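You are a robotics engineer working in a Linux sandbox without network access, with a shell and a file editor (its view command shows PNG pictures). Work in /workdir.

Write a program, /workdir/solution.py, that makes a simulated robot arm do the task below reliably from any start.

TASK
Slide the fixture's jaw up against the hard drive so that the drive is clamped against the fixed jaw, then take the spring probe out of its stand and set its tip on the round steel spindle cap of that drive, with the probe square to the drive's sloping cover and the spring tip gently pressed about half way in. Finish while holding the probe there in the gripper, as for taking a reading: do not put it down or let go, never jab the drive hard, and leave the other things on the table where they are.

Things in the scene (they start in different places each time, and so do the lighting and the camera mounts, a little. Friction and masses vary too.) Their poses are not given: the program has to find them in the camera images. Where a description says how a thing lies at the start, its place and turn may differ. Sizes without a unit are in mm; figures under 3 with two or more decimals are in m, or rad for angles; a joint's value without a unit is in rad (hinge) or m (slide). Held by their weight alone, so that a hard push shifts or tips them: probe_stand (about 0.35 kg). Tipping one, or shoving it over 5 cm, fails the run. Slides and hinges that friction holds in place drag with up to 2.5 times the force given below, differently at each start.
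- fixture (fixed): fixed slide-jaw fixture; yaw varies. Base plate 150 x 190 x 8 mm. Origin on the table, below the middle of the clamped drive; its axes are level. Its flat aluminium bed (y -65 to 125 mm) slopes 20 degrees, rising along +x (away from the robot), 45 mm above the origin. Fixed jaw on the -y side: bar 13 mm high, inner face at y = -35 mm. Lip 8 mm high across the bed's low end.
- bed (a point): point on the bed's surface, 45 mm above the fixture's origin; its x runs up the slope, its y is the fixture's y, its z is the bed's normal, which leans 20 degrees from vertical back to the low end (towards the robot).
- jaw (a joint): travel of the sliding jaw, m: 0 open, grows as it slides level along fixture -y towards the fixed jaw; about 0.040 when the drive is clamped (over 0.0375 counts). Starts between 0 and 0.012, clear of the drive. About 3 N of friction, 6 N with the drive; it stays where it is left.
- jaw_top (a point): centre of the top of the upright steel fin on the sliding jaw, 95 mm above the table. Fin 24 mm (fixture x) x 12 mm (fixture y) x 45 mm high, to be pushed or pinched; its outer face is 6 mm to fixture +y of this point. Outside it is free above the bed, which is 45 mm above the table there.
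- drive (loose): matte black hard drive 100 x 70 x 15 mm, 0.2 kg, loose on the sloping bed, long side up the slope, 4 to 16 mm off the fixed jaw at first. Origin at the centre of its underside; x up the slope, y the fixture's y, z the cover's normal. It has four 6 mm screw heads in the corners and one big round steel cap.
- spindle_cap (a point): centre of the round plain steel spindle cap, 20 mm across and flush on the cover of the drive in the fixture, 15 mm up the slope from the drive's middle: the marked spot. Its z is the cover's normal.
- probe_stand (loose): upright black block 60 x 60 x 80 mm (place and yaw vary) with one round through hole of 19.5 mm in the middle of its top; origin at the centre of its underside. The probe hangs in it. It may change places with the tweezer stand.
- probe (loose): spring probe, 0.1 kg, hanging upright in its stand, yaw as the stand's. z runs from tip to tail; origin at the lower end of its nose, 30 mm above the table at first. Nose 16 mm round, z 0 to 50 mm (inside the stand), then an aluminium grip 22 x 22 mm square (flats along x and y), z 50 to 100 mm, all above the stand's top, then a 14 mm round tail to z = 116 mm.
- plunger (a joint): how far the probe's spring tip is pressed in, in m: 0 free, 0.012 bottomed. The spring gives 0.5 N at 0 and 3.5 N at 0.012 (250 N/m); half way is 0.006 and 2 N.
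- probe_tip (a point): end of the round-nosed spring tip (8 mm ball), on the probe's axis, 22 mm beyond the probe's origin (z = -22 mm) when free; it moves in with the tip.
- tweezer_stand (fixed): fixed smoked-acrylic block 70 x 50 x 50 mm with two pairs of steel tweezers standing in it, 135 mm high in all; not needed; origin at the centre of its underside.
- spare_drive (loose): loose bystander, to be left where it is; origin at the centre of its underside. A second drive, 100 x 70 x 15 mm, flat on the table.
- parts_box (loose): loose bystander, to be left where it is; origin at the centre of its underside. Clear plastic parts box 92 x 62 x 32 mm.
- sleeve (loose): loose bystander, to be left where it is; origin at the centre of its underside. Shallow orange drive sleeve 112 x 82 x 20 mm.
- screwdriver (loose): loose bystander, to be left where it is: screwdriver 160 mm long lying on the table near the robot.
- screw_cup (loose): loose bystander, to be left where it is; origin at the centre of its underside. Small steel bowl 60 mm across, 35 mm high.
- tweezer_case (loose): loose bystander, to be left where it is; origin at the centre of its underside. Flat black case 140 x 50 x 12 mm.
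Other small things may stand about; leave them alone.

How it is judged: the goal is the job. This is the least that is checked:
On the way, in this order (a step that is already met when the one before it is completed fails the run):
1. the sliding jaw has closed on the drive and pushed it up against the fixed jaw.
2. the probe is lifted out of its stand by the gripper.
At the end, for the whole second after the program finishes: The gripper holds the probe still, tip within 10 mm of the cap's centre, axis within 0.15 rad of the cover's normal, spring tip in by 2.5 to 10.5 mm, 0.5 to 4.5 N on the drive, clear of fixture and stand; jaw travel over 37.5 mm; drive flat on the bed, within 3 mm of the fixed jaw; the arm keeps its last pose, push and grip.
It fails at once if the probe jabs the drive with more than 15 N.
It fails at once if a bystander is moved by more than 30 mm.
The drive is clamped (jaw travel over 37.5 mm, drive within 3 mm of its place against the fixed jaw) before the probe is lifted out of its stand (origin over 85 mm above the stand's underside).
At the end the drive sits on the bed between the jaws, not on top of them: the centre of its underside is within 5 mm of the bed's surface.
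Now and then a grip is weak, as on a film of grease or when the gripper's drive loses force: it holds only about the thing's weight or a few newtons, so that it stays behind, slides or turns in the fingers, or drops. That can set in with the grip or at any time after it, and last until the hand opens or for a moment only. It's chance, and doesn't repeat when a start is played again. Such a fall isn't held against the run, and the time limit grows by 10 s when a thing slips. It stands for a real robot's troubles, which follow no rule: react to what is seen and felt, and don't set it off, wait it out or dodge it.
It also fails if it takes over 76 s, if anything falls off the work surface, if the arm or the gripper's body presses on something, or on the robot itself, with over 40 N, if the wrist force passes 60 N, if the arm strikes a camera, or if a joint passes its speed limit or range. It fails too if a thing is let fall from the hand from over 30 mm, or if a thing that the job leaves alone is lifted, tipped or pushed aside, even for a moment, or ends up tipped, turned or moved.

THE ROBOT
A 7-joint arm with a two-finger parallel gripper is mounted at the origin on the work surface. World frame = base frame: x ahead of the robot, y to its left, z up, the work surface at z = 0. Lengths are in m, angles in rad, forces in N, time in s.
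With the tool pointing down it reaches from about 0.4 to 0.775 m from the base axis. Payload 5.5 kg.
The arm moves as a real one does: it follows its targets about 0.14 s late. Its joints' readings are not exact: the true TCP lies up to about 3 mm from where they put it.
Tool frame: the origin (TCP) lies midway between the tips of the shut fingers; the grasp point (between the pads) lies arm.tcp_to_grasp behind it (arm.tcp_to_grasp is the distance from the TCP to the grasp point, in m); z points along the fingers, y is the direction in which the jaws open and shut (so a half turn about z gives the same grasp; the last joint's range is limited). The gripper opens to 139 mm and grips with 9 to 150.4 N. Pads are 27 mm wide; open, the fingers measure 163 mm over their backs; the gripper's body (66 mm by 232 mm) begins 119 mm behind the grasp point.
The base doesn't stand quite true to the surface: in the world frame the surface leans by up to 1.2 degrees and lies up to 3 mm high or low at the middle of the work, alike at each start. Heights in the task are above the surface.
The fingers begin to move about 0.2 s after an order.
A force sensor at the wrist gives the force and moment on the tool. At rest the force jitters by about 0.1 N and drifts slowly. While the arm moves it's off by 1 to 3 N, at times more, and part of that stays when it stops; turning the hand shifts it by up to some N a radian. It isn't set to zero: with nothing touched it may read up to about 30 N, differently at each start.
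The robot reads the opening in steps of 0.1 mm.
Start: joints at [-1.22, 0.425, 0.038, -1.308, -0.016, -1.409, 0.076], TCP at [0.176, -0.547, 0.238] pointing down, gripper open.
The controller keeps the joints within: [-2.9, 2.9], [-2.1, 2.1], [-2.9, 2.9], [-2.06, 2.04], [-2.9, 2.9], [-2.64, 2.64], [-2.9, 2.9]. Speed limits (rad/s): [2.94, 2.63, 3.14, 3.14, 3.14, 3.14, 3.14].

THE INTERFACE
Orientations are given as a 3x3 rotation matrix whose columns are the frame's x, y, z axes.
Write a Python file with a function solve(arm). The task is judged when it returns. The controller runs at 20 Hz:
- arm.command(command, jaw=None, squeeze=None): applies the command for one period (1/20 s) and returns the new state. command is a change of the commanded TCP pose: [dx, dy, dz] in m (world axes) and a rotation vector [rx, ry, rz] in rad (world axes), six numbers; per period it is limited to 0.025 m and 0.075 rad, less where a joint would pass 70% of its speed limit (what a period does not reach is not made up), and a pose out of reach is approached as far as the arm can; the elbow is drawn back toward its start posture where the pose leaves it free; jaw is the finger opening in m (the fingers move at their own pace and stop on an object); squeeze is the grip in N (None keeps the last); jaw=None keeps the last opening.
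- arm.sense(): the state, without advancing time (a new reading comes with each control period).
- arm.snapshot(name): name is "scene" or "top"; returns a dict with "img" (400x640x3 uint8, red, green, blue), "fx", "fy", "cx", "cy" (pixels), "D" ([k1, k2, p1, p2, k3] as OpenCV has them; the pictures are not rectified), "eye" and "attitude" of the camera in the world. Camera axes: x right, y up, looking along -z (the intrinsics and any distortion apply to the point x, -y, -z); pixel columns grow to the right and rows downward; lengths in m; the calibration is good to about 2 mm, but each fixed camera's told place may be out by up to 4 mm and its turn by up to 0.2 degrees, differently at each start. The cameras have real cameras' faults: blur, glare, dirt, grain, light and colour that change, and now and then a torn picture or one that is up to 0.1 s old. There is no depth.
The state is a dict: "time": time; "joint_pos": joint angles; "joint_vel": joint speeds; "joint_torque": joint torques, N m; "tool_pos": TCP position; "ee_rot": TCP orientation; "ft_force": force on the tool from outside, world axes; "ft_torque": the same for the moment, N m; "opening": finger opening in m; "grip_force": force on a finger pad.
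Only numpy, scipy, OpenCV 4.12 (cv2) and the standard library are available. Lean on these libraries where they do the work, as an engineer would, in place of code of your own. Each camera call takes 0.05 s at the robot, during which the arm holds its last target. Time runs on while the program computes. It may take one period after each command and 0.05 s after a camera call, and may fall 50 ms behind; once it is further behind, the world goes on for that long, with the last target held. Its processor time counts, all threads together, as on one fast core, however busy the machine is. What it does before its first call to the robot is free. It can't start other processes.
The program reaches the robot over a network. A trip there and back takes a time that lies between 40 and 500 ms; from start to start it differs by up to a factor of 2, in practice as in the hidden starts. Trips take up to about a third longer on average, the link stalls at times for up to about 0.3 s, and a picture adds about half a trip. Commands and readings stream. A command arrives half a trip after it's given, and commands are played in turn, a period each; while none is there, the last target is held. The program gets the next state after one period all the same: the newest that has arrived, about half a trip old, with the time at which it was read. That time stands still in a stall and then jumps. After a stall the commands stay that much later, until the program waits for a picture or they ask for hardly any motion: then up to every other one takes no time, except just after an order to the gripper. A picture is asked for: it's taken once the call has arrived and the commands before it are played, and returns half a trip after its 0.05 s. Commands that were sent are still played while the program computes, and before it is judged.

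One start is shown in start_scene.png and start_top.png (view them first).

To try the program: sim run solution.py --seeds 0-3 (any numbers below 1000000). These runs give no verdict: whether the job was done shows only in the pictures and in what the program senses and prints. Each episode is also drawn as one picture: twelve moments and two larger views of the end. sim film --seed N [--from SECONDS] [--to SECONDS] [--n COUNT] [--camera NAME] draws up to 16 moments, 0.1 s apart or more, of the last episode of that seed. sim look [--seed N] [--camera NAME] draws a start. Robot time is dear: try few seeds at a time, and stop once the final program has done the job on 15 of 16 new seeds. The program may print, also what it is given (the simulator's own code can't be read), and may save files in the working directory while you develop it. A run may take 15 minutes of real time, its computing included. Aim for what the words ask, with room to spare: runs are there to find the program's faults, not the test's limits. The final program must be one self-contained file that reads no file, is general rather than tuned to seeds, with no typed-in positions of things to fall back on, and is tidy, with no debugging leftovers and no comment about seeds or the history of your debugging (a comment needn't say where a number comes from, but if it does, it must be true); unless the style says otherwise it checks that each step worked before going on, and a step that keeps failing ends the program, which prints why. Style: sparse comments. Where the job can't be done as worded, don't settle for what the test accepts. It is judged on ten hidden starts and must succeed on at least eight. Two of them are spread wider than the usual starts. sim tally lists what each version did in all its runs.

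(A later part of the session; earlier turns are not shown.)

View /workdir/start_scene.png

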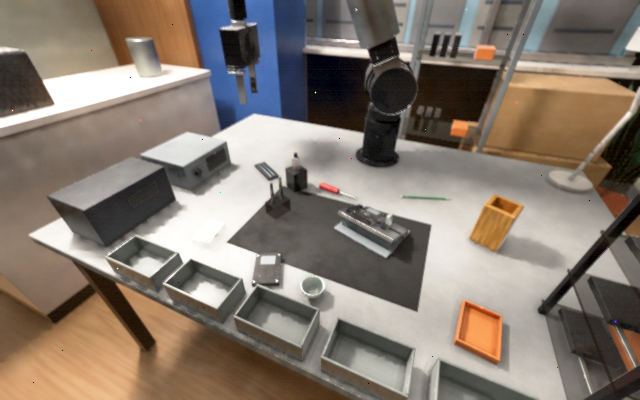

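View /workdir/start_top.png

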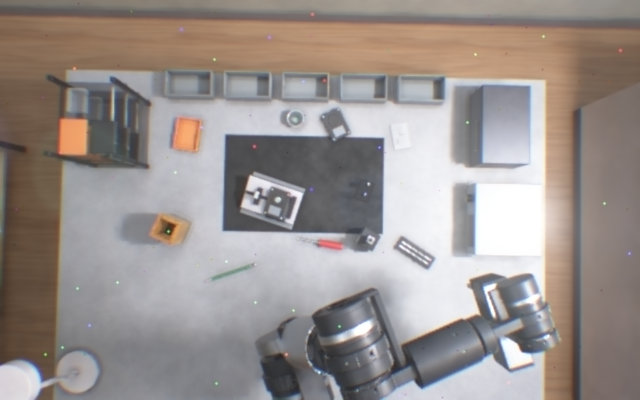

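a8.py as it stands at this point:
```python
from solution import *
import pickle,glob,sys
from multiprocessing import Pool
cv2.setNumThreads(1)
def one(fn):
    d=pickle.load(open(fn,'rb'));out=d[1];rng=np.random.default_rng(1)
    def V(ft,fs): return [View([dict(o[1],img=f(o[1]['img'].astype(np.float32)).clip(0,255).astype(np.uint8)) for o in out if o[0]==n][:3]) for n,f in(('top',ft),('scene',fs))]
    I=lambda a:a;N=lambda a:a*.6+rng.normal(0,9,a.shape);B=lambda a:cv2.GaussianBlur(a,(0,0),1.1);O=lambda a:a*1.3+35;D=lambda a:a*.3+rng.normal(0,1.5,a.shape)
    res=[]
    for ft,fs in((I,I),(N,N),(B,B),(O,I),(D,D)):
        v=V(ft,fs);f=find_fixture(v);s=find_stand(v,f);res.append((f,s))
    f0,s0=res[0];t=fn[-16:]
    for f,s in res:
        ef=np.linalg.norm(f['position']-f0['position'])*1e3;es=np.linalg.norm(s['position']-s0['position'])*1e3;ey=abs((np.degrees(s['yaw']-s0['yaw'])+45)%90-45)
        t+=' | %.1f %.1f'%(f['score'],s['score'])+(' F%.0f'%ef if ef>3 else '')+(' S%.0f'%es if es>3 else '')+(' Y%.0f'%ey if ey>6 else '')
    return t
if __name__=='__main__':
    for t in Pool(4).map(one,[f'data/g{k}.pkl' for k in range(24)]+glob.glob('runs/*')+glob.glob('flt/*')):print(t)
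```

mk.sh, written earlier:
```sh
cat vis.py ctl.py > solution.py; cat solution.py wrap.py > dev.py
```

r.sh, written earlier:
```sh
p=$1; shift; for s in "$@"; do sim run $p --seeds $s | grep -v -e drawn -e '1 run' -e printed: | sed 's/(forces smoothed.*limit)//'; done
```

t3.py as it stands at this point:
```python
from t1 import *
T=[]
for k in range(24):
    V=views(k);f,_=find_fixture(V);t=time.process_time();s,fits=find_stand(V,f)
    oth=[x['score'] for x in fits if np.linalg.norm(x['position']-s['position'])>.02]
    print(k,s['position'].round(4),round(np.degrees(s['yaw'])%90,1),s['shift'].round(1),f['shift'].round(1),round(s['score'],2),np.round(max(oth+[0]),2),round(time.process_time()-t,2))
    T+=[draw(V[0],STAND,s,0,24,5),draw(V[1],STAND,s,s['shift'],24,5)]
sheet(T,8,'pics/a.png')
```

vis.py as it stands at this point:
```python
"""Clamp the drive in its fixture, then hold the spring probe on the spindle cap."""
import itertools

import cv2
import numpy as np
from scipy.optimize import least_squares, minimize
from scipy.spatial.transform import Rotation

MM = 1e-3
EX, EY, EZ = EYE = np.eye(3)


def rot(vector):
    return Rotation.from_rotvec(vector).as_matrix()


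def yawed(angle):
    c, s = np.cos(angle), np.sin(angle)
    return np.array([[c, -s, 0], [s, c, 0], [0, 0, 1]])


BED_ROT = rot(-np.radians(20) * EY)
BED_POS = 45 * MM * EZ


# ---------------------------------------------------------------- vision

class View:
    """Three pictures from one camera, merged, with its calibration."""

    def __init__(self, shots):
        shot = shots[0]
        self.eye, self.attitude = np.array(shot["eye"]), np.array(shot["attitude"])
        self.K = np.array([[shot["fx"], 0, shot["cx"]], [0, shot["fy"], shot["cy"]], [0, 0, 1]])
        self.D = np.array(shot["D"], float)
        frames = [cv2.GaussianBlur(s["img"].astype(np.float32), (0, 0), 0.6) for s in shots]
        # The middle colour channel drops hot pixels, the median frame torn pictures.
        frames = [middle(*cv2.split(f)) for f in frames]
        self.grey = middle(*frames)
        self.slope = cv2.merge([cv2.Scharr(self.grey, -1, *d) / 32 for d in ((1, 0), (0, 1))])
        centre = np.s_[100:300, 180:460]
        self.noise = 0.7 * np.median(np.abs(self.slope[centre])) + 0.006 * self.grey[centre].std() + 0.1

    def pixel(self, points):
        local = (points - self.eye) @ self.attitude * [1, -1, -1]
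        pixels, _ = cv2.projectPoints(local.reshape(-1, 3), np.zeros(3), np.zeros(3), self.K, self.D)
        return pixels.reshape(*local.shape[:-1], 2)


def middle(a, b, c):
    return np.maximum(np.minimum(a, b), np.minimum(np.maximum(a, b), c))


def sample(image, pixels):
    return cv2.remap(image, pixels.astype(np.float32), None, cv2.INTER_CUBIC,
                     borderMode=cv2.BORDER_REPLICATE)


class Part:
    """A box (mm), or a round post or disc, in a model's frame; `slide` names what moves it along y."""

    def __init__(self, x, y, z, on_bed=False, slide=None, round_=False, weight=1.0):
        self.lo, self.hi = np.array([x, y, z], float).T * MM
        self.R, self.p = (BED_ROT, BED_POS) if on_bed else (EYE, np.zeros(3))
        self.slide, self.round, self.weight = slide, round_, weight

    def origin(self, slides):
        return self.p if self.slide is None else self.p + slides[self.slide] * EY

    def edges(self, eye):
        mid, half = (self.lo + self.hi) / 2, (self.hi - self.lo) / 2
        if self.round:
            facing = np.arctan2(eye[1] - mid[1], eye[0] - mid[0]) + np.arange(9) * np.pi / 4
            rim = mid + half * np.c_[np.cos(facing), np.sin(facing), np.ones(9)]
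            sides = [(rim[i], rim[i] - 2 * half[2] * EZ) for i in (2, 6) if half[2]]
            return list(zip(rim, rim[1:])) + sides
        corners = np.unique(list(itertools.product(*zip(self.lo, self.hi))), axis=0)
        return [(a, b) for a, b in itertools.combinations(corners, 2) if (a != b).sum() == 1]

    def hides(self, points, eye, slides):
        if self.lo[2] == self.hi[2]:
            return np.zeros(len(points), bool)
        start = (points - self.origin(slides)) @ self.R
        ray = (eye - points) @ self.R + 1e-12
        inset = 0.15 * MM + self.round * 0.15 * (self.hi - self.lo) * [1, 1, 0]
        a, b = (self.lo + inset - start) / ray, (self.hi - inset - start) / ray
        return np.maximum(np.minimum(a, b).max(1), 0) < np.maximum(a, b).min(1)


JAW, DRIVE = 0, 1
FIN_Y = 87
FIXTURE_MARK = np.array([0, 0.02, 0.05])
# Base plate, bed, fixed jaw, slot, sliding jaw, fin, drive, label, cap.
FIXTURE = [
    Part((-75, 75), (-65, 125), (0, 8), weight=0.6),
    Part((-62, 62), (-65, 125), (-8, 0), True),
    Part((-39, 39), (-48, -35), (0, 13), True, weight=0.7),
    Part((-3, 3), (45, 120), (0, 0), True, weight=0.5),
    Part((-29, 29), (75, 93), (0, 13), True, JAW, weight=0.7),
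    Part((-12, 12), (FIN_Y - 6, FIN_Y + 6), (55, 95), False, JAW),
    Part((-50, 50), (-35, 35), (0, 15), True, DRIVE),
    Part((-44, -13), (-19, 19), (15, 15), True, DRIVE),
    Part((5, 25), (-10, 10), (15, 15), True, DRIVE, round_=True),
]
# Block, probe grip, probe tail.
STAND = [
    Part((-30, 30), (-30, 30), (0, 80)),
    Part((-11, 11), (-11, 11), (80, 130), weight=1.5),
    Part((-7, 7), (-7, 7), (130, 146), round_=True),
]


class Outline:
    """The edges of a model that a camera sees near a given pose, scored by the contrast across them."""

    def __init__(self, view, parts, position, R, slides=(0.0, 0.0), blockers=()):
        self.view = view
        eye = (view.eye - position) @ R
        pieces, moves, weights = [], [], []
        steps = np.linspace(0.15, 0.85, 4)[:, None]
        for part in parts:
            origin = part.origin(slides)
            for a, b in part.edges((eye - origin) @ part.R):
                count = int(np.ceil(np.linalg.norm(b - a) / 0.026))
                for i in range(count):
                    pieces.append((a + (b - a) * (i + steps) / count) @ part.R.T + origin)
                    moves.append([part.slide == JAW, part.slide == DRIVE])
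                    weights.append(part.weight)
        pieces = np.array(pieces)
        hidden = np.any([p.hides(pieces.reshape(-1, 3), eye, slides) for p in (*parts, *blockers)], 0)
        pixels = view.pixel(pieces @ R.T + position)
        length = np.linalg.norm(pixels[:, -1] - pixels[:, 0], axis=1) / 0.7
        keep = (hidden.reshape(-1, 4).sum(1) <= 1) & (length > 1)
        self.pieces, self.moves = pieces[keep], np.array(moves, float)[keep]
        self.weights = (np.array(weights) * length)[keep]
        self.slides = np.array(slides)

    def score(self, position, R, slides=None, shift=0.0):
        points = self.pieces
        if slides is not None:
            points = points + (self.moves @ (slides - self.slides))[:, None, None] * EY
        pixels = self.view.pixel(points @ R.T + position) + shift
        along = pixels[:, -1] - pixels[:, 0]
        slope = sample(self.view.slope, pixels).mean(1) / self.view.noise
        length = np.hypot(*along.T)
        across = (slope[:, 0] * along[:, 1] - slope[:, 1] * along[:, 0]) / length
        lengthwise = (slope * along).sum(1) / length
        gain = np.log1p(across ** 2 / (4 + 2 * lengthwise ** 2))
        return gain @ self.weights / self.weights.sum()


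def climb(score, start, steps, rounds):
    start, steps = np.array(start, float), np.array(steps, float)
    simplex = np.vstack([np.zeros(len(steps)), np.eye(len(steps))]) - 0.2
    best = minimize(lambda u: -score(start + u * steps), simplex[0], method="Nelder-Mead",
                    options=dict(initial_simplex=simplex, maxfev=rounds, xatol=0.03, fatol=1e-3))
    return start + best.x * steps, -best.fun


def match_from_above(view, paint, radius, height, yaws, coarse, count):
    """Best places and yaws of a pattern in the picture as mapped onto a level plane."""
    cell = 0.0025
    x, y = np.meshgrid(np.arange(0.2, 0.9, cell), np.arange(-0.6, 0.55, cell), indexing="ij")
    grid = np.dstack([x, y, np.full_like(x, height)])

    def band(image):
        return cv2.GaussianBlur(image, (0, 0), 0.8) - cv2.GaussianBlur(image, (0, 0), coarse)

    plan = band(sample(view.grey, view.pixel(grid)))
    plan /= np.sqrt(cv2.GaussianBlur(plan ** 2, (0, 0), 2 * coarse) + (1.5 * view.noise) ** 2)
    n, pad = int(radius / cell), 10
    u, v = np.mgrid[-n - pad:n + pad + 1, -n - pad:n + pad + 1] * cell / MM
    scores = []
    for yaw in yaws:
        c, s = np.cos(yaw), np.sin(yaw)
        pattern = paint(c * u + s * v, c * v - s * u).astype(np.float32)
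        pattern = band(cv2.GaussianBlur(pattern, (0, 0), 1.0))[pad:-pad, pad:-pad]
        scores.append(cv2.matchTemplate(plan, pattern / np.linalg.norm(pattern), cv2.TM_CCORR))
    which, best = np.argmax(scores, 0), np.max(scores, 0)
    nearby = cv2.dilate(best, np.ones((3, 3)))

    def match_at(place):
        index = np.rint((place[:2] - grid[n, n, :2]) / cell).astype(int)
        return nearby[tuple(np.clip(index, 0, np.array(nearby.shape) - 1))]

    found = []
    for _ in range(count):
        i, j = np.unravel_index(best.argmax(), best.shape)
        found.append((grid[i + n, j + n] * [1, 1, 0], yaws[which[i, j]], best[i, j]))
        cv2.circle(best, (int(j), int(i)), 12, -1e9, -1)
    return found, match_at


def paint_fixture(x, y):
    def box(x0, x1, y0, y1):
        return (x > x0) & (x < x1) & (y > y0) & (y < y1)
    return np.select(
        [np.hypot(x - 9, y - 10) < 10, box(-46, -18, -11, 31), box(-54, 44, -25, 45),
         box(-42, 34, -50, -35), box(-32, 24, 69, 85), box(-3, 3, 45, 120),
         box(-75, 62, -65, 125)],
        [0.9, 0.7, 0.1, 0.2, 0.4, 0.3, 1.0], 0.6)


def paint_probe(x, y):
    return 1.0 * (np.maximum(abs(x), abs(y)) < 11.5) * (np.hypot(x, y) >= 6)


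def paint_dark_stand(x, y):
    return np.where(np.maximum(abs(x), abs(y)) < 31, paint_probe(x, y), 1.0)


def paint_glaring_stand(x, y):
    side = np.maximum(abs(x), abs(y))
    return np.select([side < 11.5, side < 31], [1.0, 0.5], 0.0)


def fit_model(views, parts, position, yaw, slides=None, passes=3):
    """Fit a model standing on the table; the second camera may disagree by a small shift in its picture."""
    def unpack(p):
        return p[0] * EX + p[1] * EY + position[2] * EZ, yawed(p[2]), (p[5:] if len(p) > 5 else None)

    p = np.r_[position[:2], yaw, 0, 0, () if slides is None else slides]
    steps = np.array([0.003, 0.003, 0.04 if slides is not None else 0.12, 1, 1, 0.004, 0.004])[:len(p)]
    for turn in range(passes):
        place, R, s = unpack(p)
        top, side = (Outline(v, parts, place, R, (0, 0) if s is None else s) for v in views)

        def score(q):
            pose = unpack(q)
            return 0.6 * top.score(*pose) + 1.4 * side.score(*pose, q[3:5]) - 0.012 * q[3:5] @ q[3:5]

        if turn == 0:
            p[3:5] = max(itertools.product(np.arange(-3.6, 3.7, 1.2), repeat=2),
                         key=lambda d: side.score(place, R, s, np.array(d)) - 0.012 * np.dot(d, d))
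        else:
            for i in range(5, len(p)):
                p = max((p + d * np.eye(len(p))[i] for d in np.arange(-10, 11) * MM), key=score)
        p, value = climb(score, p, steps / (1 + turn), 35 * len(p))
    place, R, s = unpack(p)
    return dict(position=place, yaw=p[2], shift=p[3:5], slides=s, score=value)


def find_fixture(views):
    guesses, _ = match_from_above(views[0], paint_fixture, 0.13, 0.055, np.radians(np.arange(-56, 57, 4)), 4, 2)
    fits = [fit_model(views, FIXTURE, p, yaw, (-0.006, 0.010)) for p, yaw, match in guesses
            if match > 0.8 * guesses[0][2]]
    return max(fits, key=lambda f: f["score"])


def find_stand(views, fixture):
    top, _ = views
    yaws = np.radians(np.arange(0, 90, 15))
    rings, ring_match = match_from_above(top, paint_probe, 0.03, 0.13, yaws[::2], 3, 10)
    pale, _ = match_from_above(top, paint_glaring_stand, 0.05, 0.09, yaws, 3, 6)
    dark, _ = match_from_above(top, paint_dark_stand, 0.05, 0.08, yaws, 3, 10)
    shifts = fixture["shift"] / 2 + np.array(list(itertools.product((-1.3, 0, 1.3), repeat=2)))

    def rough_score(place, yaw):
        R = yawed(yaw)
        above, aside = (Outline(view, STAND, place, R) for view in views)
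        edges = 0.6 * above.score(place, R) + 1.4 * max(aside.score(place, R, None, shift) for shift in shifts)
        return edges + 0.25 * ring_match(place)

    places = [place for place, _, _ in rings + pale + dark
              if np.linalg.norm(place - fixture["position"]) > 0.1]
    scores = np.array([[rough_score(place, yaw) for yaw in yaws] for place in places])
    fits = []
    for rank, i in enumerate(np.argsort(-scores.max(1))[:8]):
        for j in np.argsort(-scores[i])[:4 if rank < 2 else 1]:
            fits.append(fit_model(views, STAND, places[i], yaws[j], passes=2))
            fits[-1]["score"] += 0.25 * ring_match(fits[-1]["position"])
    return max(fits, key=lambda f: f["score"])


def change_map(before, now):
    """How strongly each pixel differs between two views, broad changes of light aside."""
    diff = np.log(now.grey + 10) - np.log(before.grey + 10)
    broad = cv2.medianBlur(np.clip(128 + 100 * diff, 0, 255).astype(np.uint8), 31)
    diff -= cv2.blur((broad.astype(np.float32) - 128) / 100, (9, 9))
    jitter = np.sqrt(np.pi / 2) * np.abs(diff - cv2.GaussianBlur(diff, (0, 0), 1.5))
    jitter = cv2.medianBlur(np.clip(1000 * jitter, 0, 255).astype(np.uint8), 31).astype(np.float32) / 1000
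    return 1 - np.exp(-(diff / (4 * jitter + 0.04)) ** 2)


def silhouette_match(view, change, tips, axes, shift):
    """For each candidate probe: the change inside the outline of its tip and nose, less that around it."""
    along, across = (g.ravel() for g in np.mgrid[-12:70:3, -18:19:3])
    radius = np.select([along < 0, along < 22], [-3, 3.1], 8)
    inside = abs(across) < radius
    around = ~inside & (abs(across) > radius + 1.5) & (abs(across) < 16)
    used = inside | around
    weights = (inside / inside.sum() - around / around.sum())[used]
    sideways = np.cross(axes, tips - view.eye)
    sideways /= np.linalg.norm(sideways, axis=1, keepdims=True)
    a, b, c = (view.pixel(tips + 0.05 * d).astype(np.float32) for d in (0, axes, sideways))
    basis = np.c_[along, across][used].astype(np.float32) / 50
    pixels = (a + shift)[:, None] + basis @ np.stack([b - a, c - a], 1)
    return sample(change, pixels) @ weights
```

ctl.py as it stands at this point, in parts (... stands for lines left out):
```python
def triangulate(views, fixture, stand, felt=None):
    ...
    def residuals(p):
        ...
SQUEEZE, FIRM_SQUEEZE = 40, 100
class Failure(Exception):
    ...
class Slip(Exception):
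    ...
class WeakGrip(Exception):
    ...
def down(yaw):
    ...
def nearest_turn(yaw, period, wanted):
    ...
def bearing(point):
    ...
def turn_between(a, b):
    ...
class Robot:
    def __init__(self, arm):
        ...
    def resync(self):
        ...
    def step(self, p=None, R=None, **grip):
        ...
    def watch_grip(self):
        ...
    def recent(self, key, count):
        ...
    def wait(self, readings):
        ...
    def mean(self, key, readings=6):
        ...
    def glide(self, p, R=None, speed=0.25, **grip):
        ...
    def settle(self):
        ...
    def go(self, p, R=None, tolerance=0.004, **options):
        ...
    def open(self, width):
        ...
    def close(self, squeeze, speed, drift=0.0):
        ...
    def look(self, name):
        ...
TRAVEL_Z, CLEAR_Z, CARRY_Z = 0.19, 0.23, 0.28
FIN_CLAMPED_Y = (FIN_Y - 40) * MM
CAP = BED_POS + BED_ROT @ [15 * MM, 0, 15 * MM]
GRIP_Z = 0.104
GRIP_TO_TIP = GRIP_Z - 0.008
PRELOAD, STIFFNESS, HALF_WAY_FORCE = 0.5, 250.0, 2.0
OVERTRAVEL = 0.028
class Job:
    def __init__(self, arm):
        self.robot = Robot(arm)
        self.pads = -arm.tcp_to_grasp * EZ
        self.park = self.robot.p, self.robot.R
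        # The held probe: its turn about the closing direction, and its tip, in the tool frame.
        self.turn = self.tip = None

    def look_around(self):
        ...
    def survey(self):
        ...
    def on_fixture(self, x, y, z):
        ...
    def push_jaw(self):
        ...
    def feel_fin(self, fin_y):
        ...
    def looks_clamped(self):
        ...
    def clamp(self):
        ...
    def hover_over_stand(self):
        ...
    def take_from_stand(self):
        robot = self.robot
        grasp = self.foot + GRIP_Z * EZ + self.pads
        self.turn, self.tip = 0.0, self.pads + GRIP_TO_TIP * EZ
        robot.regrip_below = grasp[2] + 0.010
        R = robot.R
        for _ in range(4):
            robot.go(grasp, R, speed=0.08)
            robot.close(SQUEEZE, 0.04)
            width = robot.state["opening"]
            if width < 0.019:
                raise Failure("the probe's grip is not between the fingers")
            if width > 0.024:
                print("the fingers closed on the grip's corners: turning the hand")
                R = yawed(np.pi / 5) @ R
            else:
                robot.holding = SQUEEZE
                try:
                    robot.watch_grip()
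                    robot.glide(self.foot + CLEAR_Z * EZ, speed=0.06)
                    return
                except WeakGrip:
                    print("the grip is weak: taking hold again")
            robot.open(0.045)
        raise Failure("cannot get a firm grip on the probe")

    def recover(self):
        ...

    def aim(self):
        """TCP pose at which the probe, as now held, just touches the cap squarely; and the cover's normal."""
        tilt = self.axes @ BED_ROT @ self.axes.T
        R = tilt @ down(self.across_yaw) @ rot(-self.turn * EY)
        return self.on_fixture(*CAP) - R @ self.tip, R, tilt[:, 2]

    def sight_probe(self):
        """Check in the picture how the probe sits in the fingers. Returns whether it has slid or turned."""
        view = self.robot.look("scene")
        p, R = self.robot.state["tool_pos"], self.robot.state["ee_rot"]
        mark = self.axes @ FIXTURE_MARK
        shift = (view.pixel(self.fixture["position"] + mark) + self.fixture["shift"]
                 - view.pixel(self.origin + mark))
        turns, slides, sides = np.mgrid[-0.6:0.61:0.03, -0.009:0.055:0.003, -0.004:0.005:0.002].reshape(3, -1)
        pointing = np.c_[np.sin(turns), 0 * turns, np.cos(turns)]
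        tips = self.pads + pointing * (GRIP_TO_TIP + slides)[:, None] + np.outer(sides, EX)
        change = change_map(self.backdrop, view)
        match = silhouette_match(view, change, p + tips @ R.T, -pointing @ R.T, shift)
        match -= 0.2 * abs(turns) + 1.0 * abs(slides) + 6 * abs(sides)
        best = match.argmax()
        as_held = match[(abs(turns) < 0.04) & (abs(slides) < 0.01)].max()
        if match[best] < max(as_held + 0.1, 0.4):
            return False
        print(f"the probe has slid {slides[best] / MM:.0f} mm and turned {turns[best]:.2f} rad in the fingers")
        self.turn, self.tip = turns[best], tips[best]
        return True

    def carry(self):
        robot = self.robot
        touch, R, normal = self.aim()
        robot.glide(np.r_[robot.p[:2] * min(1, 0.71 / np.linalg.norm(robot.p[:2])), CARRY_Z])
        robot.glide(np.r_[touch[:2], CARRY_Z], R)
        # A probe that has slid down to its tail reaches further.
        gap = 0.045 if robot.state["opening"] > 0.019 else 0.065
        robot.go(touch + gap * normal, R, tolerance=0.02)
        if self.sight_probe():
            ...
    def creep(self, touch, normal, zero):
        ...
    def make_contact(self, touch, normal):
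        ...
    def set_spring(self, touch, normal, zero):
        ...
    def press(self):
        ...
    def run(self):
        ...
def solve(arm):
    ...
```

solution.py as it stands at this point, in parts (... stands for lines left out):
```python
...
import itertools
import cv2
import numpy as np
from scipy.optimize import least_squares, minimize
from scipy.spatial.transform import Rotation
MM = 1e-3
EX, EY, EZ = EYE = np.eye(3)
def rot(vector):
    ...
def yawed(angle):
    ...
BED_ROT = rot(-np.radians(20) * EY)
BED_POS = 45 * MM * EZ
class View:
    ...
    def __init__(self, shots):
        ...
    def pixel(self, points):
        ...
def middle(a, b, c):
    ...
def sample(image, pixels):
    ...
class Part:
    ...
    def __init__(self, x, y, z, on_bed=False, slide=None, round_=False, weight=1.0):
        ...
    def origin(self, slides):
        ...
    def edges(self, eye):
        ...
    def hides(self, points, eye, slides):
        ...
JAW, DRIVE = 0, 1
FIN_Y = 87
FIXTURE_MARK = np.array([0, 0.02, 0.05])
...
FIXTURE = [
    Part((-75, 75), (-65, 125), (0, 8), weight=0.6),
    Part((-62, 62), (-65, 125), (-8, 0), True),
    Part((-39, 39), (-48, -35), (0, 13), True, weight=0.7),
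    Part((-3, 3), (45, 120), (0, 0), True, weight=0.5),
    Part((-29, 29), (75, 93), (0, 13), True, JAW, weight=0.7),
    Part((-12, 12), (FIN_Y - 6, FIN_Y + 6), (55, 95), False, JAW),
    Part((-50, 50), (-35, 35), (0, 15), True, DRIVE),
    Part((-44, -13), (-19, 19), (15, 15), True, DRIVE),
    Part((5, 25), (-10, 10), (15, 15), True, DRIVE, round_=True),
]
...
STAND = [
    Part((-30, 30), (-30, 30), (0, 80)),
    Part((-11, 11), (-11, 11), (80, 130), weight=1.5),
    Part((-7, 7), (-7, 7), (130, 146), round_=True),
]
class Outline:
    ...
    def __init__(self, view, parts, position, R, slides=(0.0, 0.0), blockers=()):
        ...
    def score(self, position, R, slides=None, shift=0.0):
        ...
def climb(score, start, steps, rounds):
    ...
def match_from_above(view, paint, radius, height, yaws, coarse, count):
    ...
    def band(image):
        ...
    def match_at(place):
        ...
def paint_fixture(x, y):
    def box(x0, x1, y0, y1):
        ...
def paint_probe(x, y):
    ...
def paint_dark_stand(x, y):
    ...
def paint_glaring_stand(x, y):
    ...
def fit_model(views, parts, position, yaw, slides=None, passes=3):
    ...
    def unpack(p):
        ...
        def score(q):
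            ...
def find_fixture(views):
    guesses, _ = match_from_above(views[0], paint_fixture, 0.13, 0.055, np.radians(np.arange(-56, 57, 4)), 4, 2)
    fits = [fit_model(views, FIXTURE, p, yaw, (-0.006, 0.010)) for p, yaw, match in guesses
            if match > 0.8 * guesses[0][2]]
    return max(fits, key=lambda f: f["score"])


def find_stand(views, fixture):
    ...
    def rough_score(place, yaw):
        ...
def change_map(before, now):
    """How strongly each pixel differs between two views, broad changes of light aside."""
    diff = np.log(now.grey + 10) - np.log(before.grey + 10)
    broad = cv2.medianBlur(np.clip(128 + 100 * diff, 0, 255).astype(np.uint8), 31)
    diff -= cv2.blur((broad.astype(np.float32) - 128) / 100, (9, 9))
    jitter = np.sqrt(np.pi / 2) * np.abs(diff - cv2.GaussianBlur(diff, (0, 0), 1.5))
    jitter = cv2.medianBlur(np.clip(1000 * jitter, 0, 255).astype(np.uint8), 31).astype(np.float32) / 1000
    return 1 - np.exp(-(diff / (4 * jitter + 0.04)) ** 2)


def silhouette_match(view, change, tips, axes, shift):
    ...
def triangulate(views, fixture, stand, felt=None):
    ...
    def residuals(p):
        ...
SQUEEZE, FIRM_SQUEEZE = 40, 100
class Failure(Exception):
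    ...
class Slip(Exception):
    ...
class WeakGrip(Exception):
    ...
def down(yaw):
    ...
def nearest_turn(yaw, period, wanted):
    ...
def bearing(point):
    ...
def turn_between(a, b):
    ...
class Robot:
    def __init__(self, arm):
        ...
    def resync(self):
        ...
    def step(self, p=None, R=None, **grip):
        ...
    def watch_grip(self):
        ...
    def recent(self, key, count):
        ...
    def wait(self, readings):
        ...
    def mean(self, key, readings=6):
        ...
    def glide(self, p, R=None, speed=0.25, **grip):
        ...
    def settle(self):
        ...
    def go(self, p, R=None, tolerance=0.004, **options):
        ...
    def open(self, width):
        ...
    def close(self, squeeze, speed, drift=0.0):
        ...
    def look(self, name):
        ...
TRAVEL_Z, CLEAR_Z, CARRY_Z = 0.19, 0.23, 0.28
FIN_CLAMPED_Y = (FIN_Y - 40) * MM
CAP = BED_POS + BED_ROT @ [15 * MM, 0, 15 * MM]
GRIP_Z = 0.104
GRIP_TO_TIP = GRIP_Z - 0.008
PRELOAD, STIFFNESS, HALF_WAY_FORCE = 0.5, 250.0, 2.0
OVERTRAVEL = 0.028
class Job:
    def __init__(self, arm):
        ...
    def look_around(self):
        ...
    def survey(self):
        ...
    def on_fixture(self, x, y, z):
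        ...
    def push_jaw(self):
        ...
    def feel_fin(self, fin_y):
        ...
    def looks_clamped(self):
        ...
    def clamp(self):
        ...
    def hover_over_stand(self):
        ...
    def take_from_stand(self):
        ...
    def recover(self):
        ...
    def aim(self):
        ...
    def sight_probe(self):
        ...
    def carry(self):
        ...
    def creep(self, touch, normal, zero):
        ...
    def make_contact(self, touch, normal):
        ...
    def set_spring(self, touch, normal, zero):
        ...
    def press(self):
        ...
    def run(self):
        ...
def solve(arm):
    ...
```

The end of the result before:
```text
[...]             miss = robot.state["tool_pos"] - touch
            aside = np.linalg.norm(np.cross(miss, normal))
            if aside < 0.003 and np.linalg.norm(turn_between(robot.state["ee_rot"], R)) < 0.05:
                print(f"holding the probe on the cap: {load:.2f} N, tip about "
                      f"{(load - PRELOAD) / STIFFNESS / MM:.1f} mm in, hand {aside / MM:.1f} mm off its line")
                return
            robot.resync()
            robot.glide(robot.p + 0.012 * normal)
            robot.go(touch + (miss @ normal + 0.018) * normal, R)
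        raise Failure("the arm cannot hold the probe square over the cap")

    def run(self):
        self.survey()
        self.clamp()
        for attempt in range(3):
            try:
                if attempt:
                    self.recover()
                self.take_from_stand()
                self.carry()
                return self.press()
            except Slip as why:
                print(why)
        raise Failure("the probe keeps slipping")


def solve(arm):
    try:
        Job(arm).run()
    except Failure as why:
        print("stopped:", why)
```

```bash
cd /workdir; python3 - <<'E'
s=open('vis.py').read()
s=s.replace('''    guesses, _ = match_from_above(views[0], paint_fixture, 0.13, 0.055, np.radians(np.arange(-56, 57, 4)), 4, 2)''','''    yaws = np.radians(np.arange(-56, 57, 4))
    guesses, _ = match_from_above(views[0], paint_fixture, 0.13, 0.055, yaws, 4, 5)''').replace("match > 0.8 *","match > 0.7 *")
s=s.replace("jitter = np.sqrt(np.pi / 2) * np.abs(","jitter = 1.25 * np.abs(")
open('vis.py','w').write(s)
E
sh mk.sh; OMP_NUM_THREADS=1 python3 a8.py | grep -E ' [FSY][0-9][0-9]'; python3 - <<'E'
from solution import *
import pickle,glob
o=[]
for fn in glob.glob('runs/*')+glob.glob('old/*')+glob.glob('flt/*'):
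    log,shots,d=pickle.load(open(fn,'rb'));V=[View([s[1] for s in shots[i:i+3]]) for i in(0,3,6)];f=find_fixture(V[:2]);A=yawed(f['yaw']);mv=[p for p in FIXTURE if p.slide is not None]
    o.append([np.subtract(*[Outline(v,mv,f['position'],A,sl,FIXTURE).score(f['position'],A,None,f['shift']) for sl in((-.04,0.),f['slides'])]) for v in V[1:]])
print(np.array(o).T.round(2))
E
sh r.sh solution.py 2000 2001 2002 2003 2004 2005 2006 2007; sim film --seed 2000 --from 70 --n 1 --camera scene
```

```text
data/g11.pkl | 5.4 7.5 | 4.1 6.0 | 4.4 6.0 | 1.4 4.4 F124 S275 Y25 | 4.7 6.8
data/g18.pkl | 5.4 8.3 | 3.9 7.3 | 4.6 6.9 | 3.2 6.1 F37 | 4.5 7.7
[[-0.58 -0.91 -0.55 -0.35 -0.75 -0.56 -0.53 -0.35 -0.62 -0.6  -0.59 -0.34
  -0.59 -0.56 -0.56 -0.12 -0.76 -0.28 -0.41 -0.71 -0.83 -0.55 -1.31]
 [ 0.76  0.67  0.83  0.64  0.92  0.56  0.78  0.66  0.96  0.64  1.13  0.46
   0.32  0.78  0.56  0.51  0.7   0.49  0.43  0.95  0.79  1.    0.9 ]]
seed 2000: ran (46.68 s, 1.62 s of it while the program computed)
  peaks : {'wrist_N': 22.63, 'joint_speed': 0.37}
    jaw stopped -2.1 mm from where expected, under 22.1 N
    holding the probe on the cap: 2.07 N, tip about 6.3 mm in, hand 0.3 mm off its line
seed 2001: ran (49.41 s, 1.76 s of it while the program computed)
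  peaks : {'wrist_N': 25.12, 'joint_speed': 0.38}
    jaw stopped -0.3 mm from where expected, under 21.5 N
    the grip is weak: taking hold again
    holding the probe on the cap: 1.83 N, tip about 5.3 mm in, hand 0.4 mm off its line
seed 2002: ran (45.79 s, 1.55 s of it while the program computed)
  peaks : {'wrist_N': 23.77, 'joint_speed': 0.37}
    jaw stopped -2.3 mm from where expected, under 22.0 N
    the probe has slid 51 mm and turned -0.12 rad in the fingers
    stopped: the tip does not meet the drive
seed 2003: ran (42.69 s, 1.78 s of it while the program computed)
  peaks : {'wrist_N': 26.14, 'joint_speed': 0.38}
    jaw stopped -2.4 mm from where expected, under 21.9 N
    holding the probe on the cap: 2.01 N, tip about 6.0 mm in, hand 0.4 mm off its line
seed 2004: ran (45.99 s, 2.66 s of it while the program computed)
  peaks : {'wrist_N': 22.28, 'joint_speed': 0.38}
    jaw stopped +0.3 mm from where expected, under 21.5 N
    holding the probe on the cap: 2.09 N, tip about 6.4 mm in, hand 0.4 mm off its line
seed 2005: ran (41.1 s, 1.58 s of it while the program computed)
  peaks : {'wrist_N': 25.78, 'joint_speed': 0.38}
    jaw stopped -2.3 mm from where expected, under 21.9 N
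    holding the probe on the cap: 2.03 N, tip about 6.1 mm in, hand 0.3 mm off its line
seed 2006: ran (46.88 s, 1.58 s of it while the program computed)
  peaks : {'wrist_N': 24.04, 'joint_speed': 0.37}
    jaw stopped -0.2 mm from where expected, under 22.1 N
    the grip is weak: taking hold again
    holding the probe on the cap: 2.16 N, tip about 6.6 mm in, hand 0.4 mm off its line
seed 2007: ran (46.07 s, 1.64 s of it while the program computed)
  peaks : {'wrist_N': 25.18, 'joint_speed': 0.39}
    jaw stopped -0.3 mm from where expected, under 21.8 N
    the grip is weak: taking hold again
    holding the probe on the cap: 1.76 N, tip about 5.0 mm in, hand 0.5 mm off its line
picture: /workdir/pics/part_0_2000.png
```

```bash
cd /workdir; ls pics/*2002*; cp pics/film_*_2002.png pics/f2002.png; sim film --seed 2002 --from 24 --to 45 --n 12 --camera scene; python3 -c "
import cv2;print(cv2.imread('pics/part_0_2000.png').shape)"
```

View /workdir/pics/f2002.png

```text
pics/film_56_2002.png
picture: /workdir/pics/part_1_2002.png
(450, 1200, 3)
```

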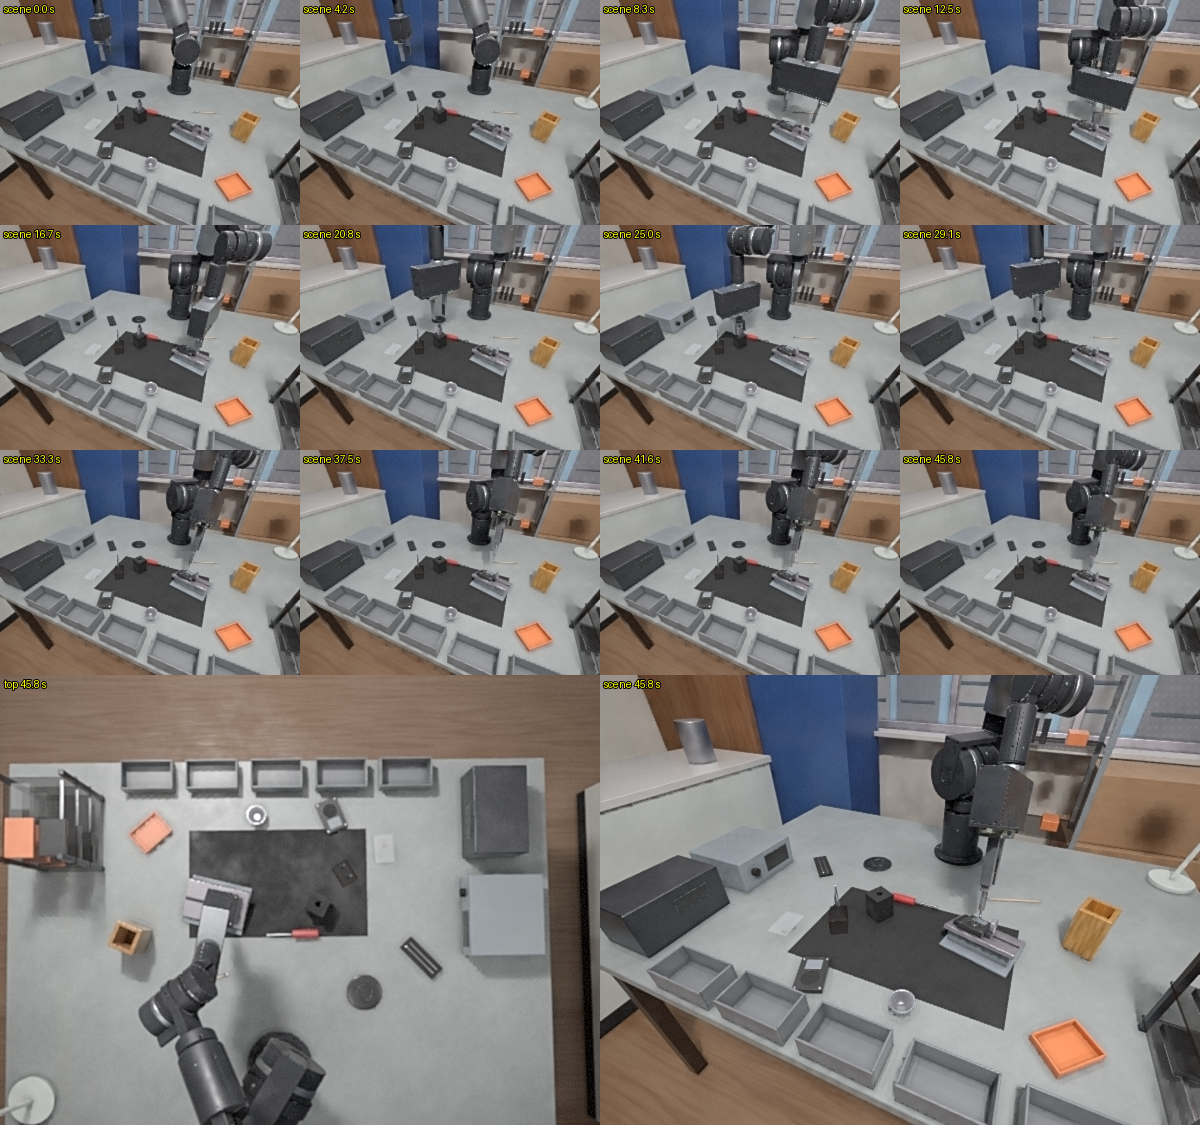

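```bash
cd /workdir; sh r.sh dev.py 2002; cat > a10.py <<'E'
import solution as S
from solution import *
import pickle,glob,sys,os
class Fake: pass
T=[]
for fn in sys.argv[1:]:
    log,shots,d=pickle.load(open(fn,'rb'))
    if 'fixture' not in d or len(shots)<15 and not fn.startswith('old'): continue
    j=Job.__new__(Job);j.__dict__.update(d);j.pads=-.0115*EZ;j.turn=0.;j.tip=j.pads+GRIP_TO_TIP*EZ
    j.backdrop=View([s[1] for s in shots[6:9]]);v=View([s[1] for s in shots[-6:-3]]);j.robot=Fake();j.robot.look=lambda n:v;j.robot.state=st=log[shots[-6][2]-1]
    if st['opening']>.03: continue
    print(fn,round(st['opening']*1e3,1),end=' ');print(j.sight_probe())
    ch=change_map(j.backdrop,v);c=v.pixel(st['tool_pos']+.06*st['ee_rot'][:,2]).astype(int)-35;sl=np.s_[c[1]:c[1]+70,c[0]:c[0]+70]
    T.append(cv2.resize(np.hstack([j.backdrop.grey[sl],v.grey[sl],255*ch[sl]]),None,fx=6,fy=6).clip(0,255).astype(np.uint8))
cv2.imwrite('pics/a.png',np.vstack(T[:3]))
E
python3 a10.py $(ls -t runs/* | head -1) flt/0.558* flt/0.560*
```

View /workdir/pics/a.png

```text
seed 2002: ran (50.56 s, 1.54 s of it while the program computed)
  peaks : {'wrist_N': 23.77, 'joint_speed': 0.37}
    jaw stopped -2.3 mm from where expected, under 22.0 N
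    the grip is weak: taking hold again
    the probe has slid 51 mm and turned -0.12 rad in the fingers
    stopped: the tip does not meet the drive
    saved 0.486_0.166 5.1 7.9 [ 0.0013 -0.0035  0.0024]
runs/0.486_0.166.pkl 21.8 the probe has slid 51 mm and turned -0.12 rad in the fingers
True
flt/0.558_0.148.pkl 12.9 the probe has slid 36 mm and turned -0.03 rad in the fingers
True
flt/0.560_0.059.pkl 21.5 the probe has slid -3 mm and turned -0.24 rad in the fingers
True
```

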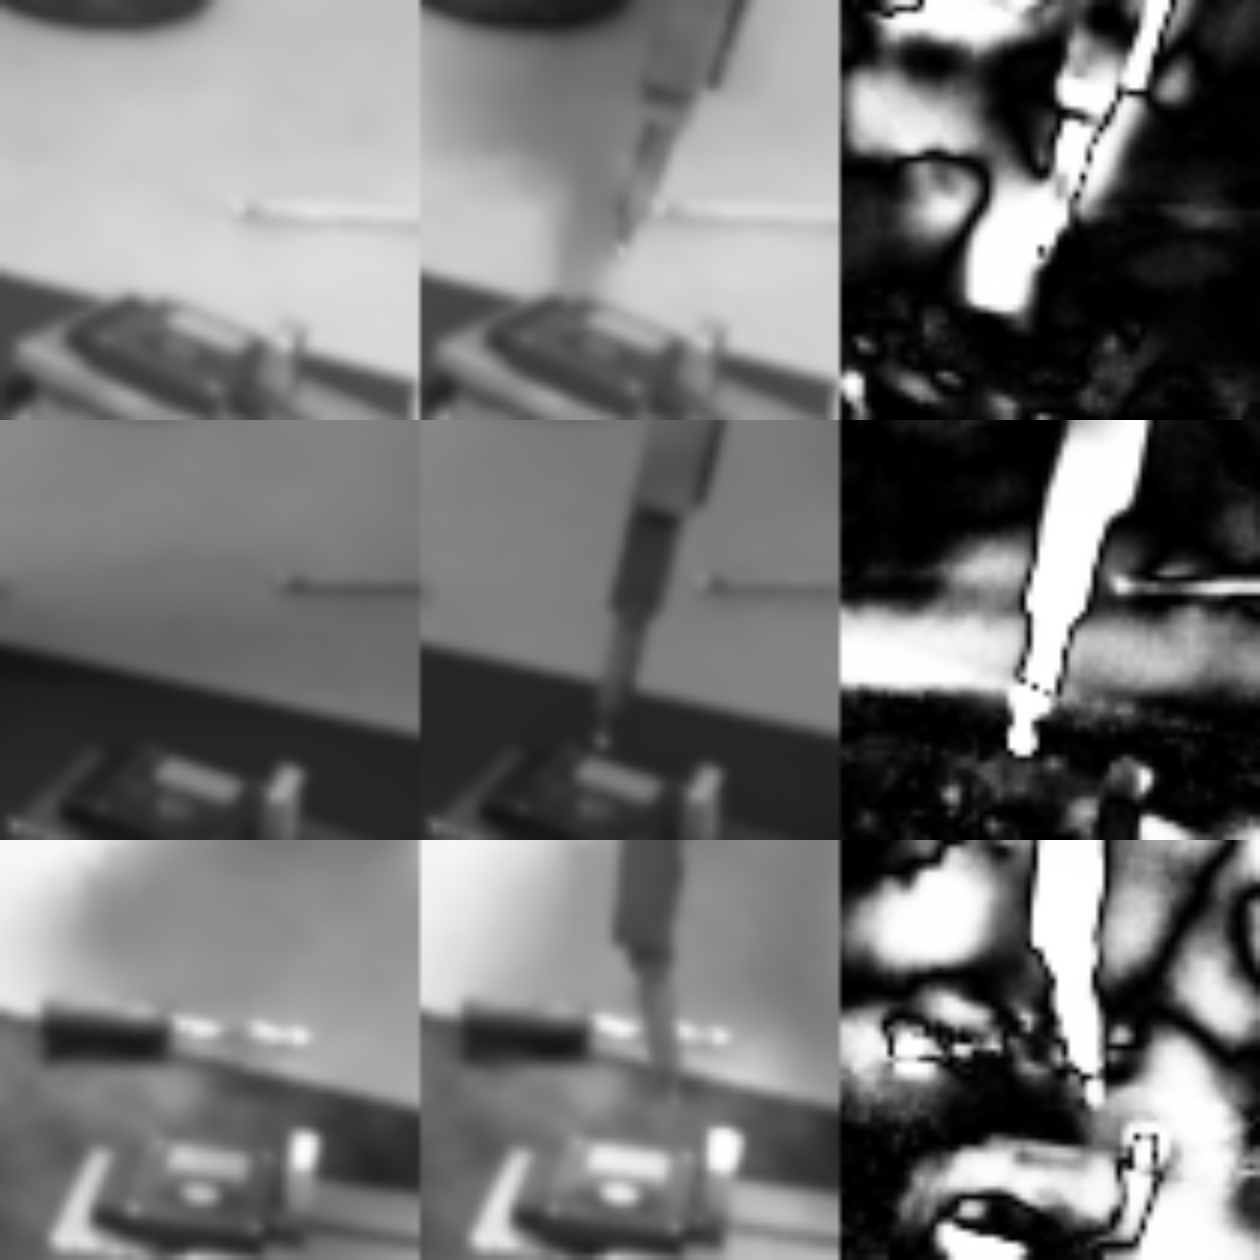

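```bash
cd /workdir; python3 - <<'E'
s=open('vis.py').read()
s=s[:s.index("def change_map")]+'''def nose_match(before, now, ends, axes, shift):
    """For each candidate nose (lower end, axis): how sharp both its sides are, compared with an earlier view."""
    diff = np.log(now.grey + 10) - np.log(before.grey + 10)
    diff -= cv2.GaussianBlur(diff, (0, 0), 3)
    slopes = cv2.merge([cv2.Scharr(diff, -1, *d) / 32 for d in ((1, 0), (0, 1))])
    sideways = np.cross(axes, ends - now.eye)
    sideways /= np.linalg.norm(sideways, axis=1, keepdims=True)
    steps = np.linspace(0, 1, 16)[:, None]
    sides = []
    for offset in (-0.008, 0.008):
        a, b = (now.pixel(ends + offset * sideways + length * axes) + shift for length in (0.002, 0.044))
        normal = (b - a)[:, ::-1] * [1, -1] / np.linalg.norm(b - a, axis=1, keepdims=True)
        across = (sample(slopes, a[:, None] + steps * (b - a)[:, None]) * normal[:, None]).sum(2)
        sides.append(across.reshape(-1, 4, 4).mean(2))
    noise = np.median(np.abs(sides)) + 0.004
    # The two sides of a rod have opposite slopes; the rim of a shadow has only one.
    return np.log1p(np.maximum(-sides[0] * sides[1], 0) / noise ** 2).mean(1)
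'''
open('vis.py','w').write(s)
s=open('ctl.py').read()
a=s.index("    def sight_probe");b=s.index("    def carry")
s=s[:a]+'''    def sight_probe(self):
        """The probe's turn in the fingers, and its offset along the pads; zeros unless a turn is plain to see."""
        view = self.robot.look("scene")
        state = self.robot.state
        mark = self.axes @ FIXTURE_MARK
        shift = (view.pixel(self.fixture["position"] + mark) + self.fixture["shift"]
                 - view.pixel(self.origin + mark))
        slid = (0.036, 0.048) if self.held_by_tail() else (0.0, 0.012, 0.024)
        turns, offsets, slides = np.reshape(
            np.meshgrid(np.arange(-0.6, 0.61, 0.015), np.arange(-4, 5) * MM, slid), (3, -1))
        pointing = np.c_[np.sin(turns), 0 * turns, np.cos(turns)]
        ends = self.pads + pointing * (GRIP_TO_TIP - 0.022 + slides)[:, None] + np.outer(offsets, EX)
        R = state["ee_rot"]
        match = nose_match(self.backdrop, view, state["tool_pos"] + ends @ R.T, -pointing @ R.T, shift)
        match -= 30 * abs(offsets)
        best = match.argmax()
        self.dbg = (match[best], match[abs(turns) < 0.04].max(), turns[best], offsets[best], ends[best, 0])
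        if match[best] < 1.5 * match[abs(turns) < 0.04].max() + 0.5:
            return 0.0, 0.0
        return turns[best], offsets[best]

    def held_by_tail(self):
        return self.robot.state["opening"] < 0.019

'''+s[b:]
a=s.index("    def carry");b=s.index("    def creep")
s=s[:a]+'''    def stand_off(self):
        """Stop far enough from the cap for a probe that has slid out of the fingers as far as it can."""
        touch, R, normal = self.aim()
        self.robot.go(touch + (0.065 if self.held_by_tail() else 0.045) * normal, R, tolerance=0.02)

    def carry(self):
        robot = self.robot
        self.turn = self.offset = 0.0
        touch, R, _ = self.aim()
        robot.glide(np.r_[robot.p[:2] * min(1, 0.71 / np.linalg.norm(robot.p[:2])), CARRY_Z])
        robot.glide(np.r_[touch[:2], CARRY_Z], R)
        self.stand_off()
        self.turn, self.offset = self.sight_probe()
        if self.turn:
            self.stand_off()
            turn, offset = self.sight_probe()
            if turn and abs(turn - self.turn) < 0.08:
                print(f"the probe has turned {turn:.2f} rad in the fingers")
                self.turn, self.offset = turn, offset
            else:
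                self.turn = self.offset = 0.0
            self.stand_off()

'''+s[b:]
s=s.replace("        self.turn, self.tip = 0.0, self.pads + GRIP_TO_TIP * EZ\n","")
s=s.replace('''its turn about the closing direction, and its tip, in the tool frame.
        self.turn = self.tip = None''','''its turn about the tool's y and its offset along the tool's x.
        self.turn = self.offset = 0.0''')
s=s.replace('''        return self.on_fixture(*CAP) - R @ self.tip, R, tilt[:, 2]''','''        normal = tilt[:, 2]
        return self.on_fixture(*CAP) + GRIP_TO_TIP * normal - R @ (self.pads + self.offset * EX), R, normal''')
open('ctl.py','w').write(s)
E
sh mk.sh; cat > a10.py <<'E'
from solution import *
import pickle,glob,sys,os
np.set_printoptions(precision=2,suppress=True,linewidth=200)
class Fake: pass
for fn in sys.argv[1:]:
    log,shots,d=pickle.load(open(fn,'rb'))
    j=Job.__new__(Job);j.__dict__.update(d);j.pads=-.0115*EZ
    j.backdrop=View([s[1] for s in shots[6:9]]);v=View([s[1] for s in shots[-6:-3]]);j.robot=Fake();j.robot.look=lambda n:v;st=log[shots[-6][2]-1]
    if st['opening']>.03: continue
    o=[]
    for t in(0,.08,-.12,.2,-.3):
        R=st['ee_rot']@rot(-t*EY);j.robot.state=dict(st,ee_rot=R,tool_pos=st['tool_pos']+st['ee_rot']@j.pads-R@j.pads);o.append(j.sight_probe()[0])
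        if t==0:g=np.array(j.dbg)*[1,1,1,1e3,1e3]
    print(fn,g,np.array(o))
E
python3 a10.py runs/* old/* flt/*
```

```text
runs/0.455_-0.041.pkl [3.5  3.47 0.06 0.   4.44] [ 0.    0.    0.    0.26 -0.24]
runs/0.486_0.166.pkl [ 3.53  3.51 -0.04 -3.   -6.33] [ 0.    0.   -0.16  0.   -0.39]
runs/0.488_0.116.pkl [3.69 3.68 0.05 0.   3.33] [ 0.    0.    0.    0.24 -0.27]
runs/0.544_0.245.pkl [ 3.43  3.43 -0.03  0.   -2.22] [ 0.    0.    0.    0.17 -0.33]
runs/0.592_0.115.pkl [ 3.38  2.99  0.14 -4.    5.96] [ 0.    0.    0.    0.   -0.16]
runs/0.605_0.015.pkl [ 1.49  1.42 -0.06  0.   -5.16] [0. 0. 0. 0. 0.]
runs/0.605_0.130.pkl [ 3.47  3.47  0.02 -1.    0.11] [ 0.    0.    0.    0.   -0.27]
runs/0.637_-0.017.pkl [2.46 2.46 0.   0.   0.  ] [ 0.    0.    0.    0.24 -0.31]
old/0.457_0.182.pkl [ 3.96  3.96 -0.01  0.   -1.11] [ 0.    0.    0.    0.2  -0.31]
old/0.474_0.017.pkl [ 3.28  3.28 -0.01 -1.   -2.11] [ 0.    0.    0.    0.17 -0.33]
old/0.481_0.211.pkl [3.91 3.9  0.05 1.   4.33] [ 0.    0.    0.    0.23 -0.27]
old/0.485_-0.024.pkl [ 3.95  3.95 -0.01  0.   -1.11] [ 0.    0.    0.    0.18 -0.31]
old/0.513_0.137.pkl [3.85 3.85 0.03 0.   2.22] [ 0.    0.    0.    0.23 -0.27]
old/0.586_0.062.pkl [3.75 3.6  0.08 0.   5.54] [ 0.    0.    0.    0.29 -0.31]
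old/0.592_0.115.pkl [ 3.69  2.79  0.15  0.   11.06] [0.   0.26 0.   0.   0.  ]
old/0.620_0.226.pkl [ 2.27  2.27  0.02 -3.   -1.89] [ 0.    0.   -0.15  0.   -0.33]
old/0.625_0.193.pkl [1.38 1.18 0.09 0.   6.65] [ 0.    0.    0.    0.   -0.21]
old/0.633_0.084.pkl [ 2.83  2.83 -0.04  3.   -0.33] [ 0.    0.    0.    0.15 -0.34]
old/0.659_-0.035.pkl [  0.98   0.88  -0.39  -2.   -30.13] [0. 0. 0. 0. 0.]
flt/0.558_0.148.pkl [ 4.78  4.78 -0.04  1.   -3.95] [ 0.    0.   -0.15  0.17 -0.33]
flt/0.560_0.059.pkl [  3.74   1.43  -0.25   0.   -18.67] [-0.25 -0.16 -0.37  0.   -0.55]
flt/0.584_0.226.pkl [ 3.51  3.27  0.09 -2.    4.65] [ 0.    0.    0.    0.29 -0.33]
flt/0.612_0.104.pkl [ 2.15  2.02  0.09 -4.    2.65] [ 0.    0.    0.    0.   -0.46]
```

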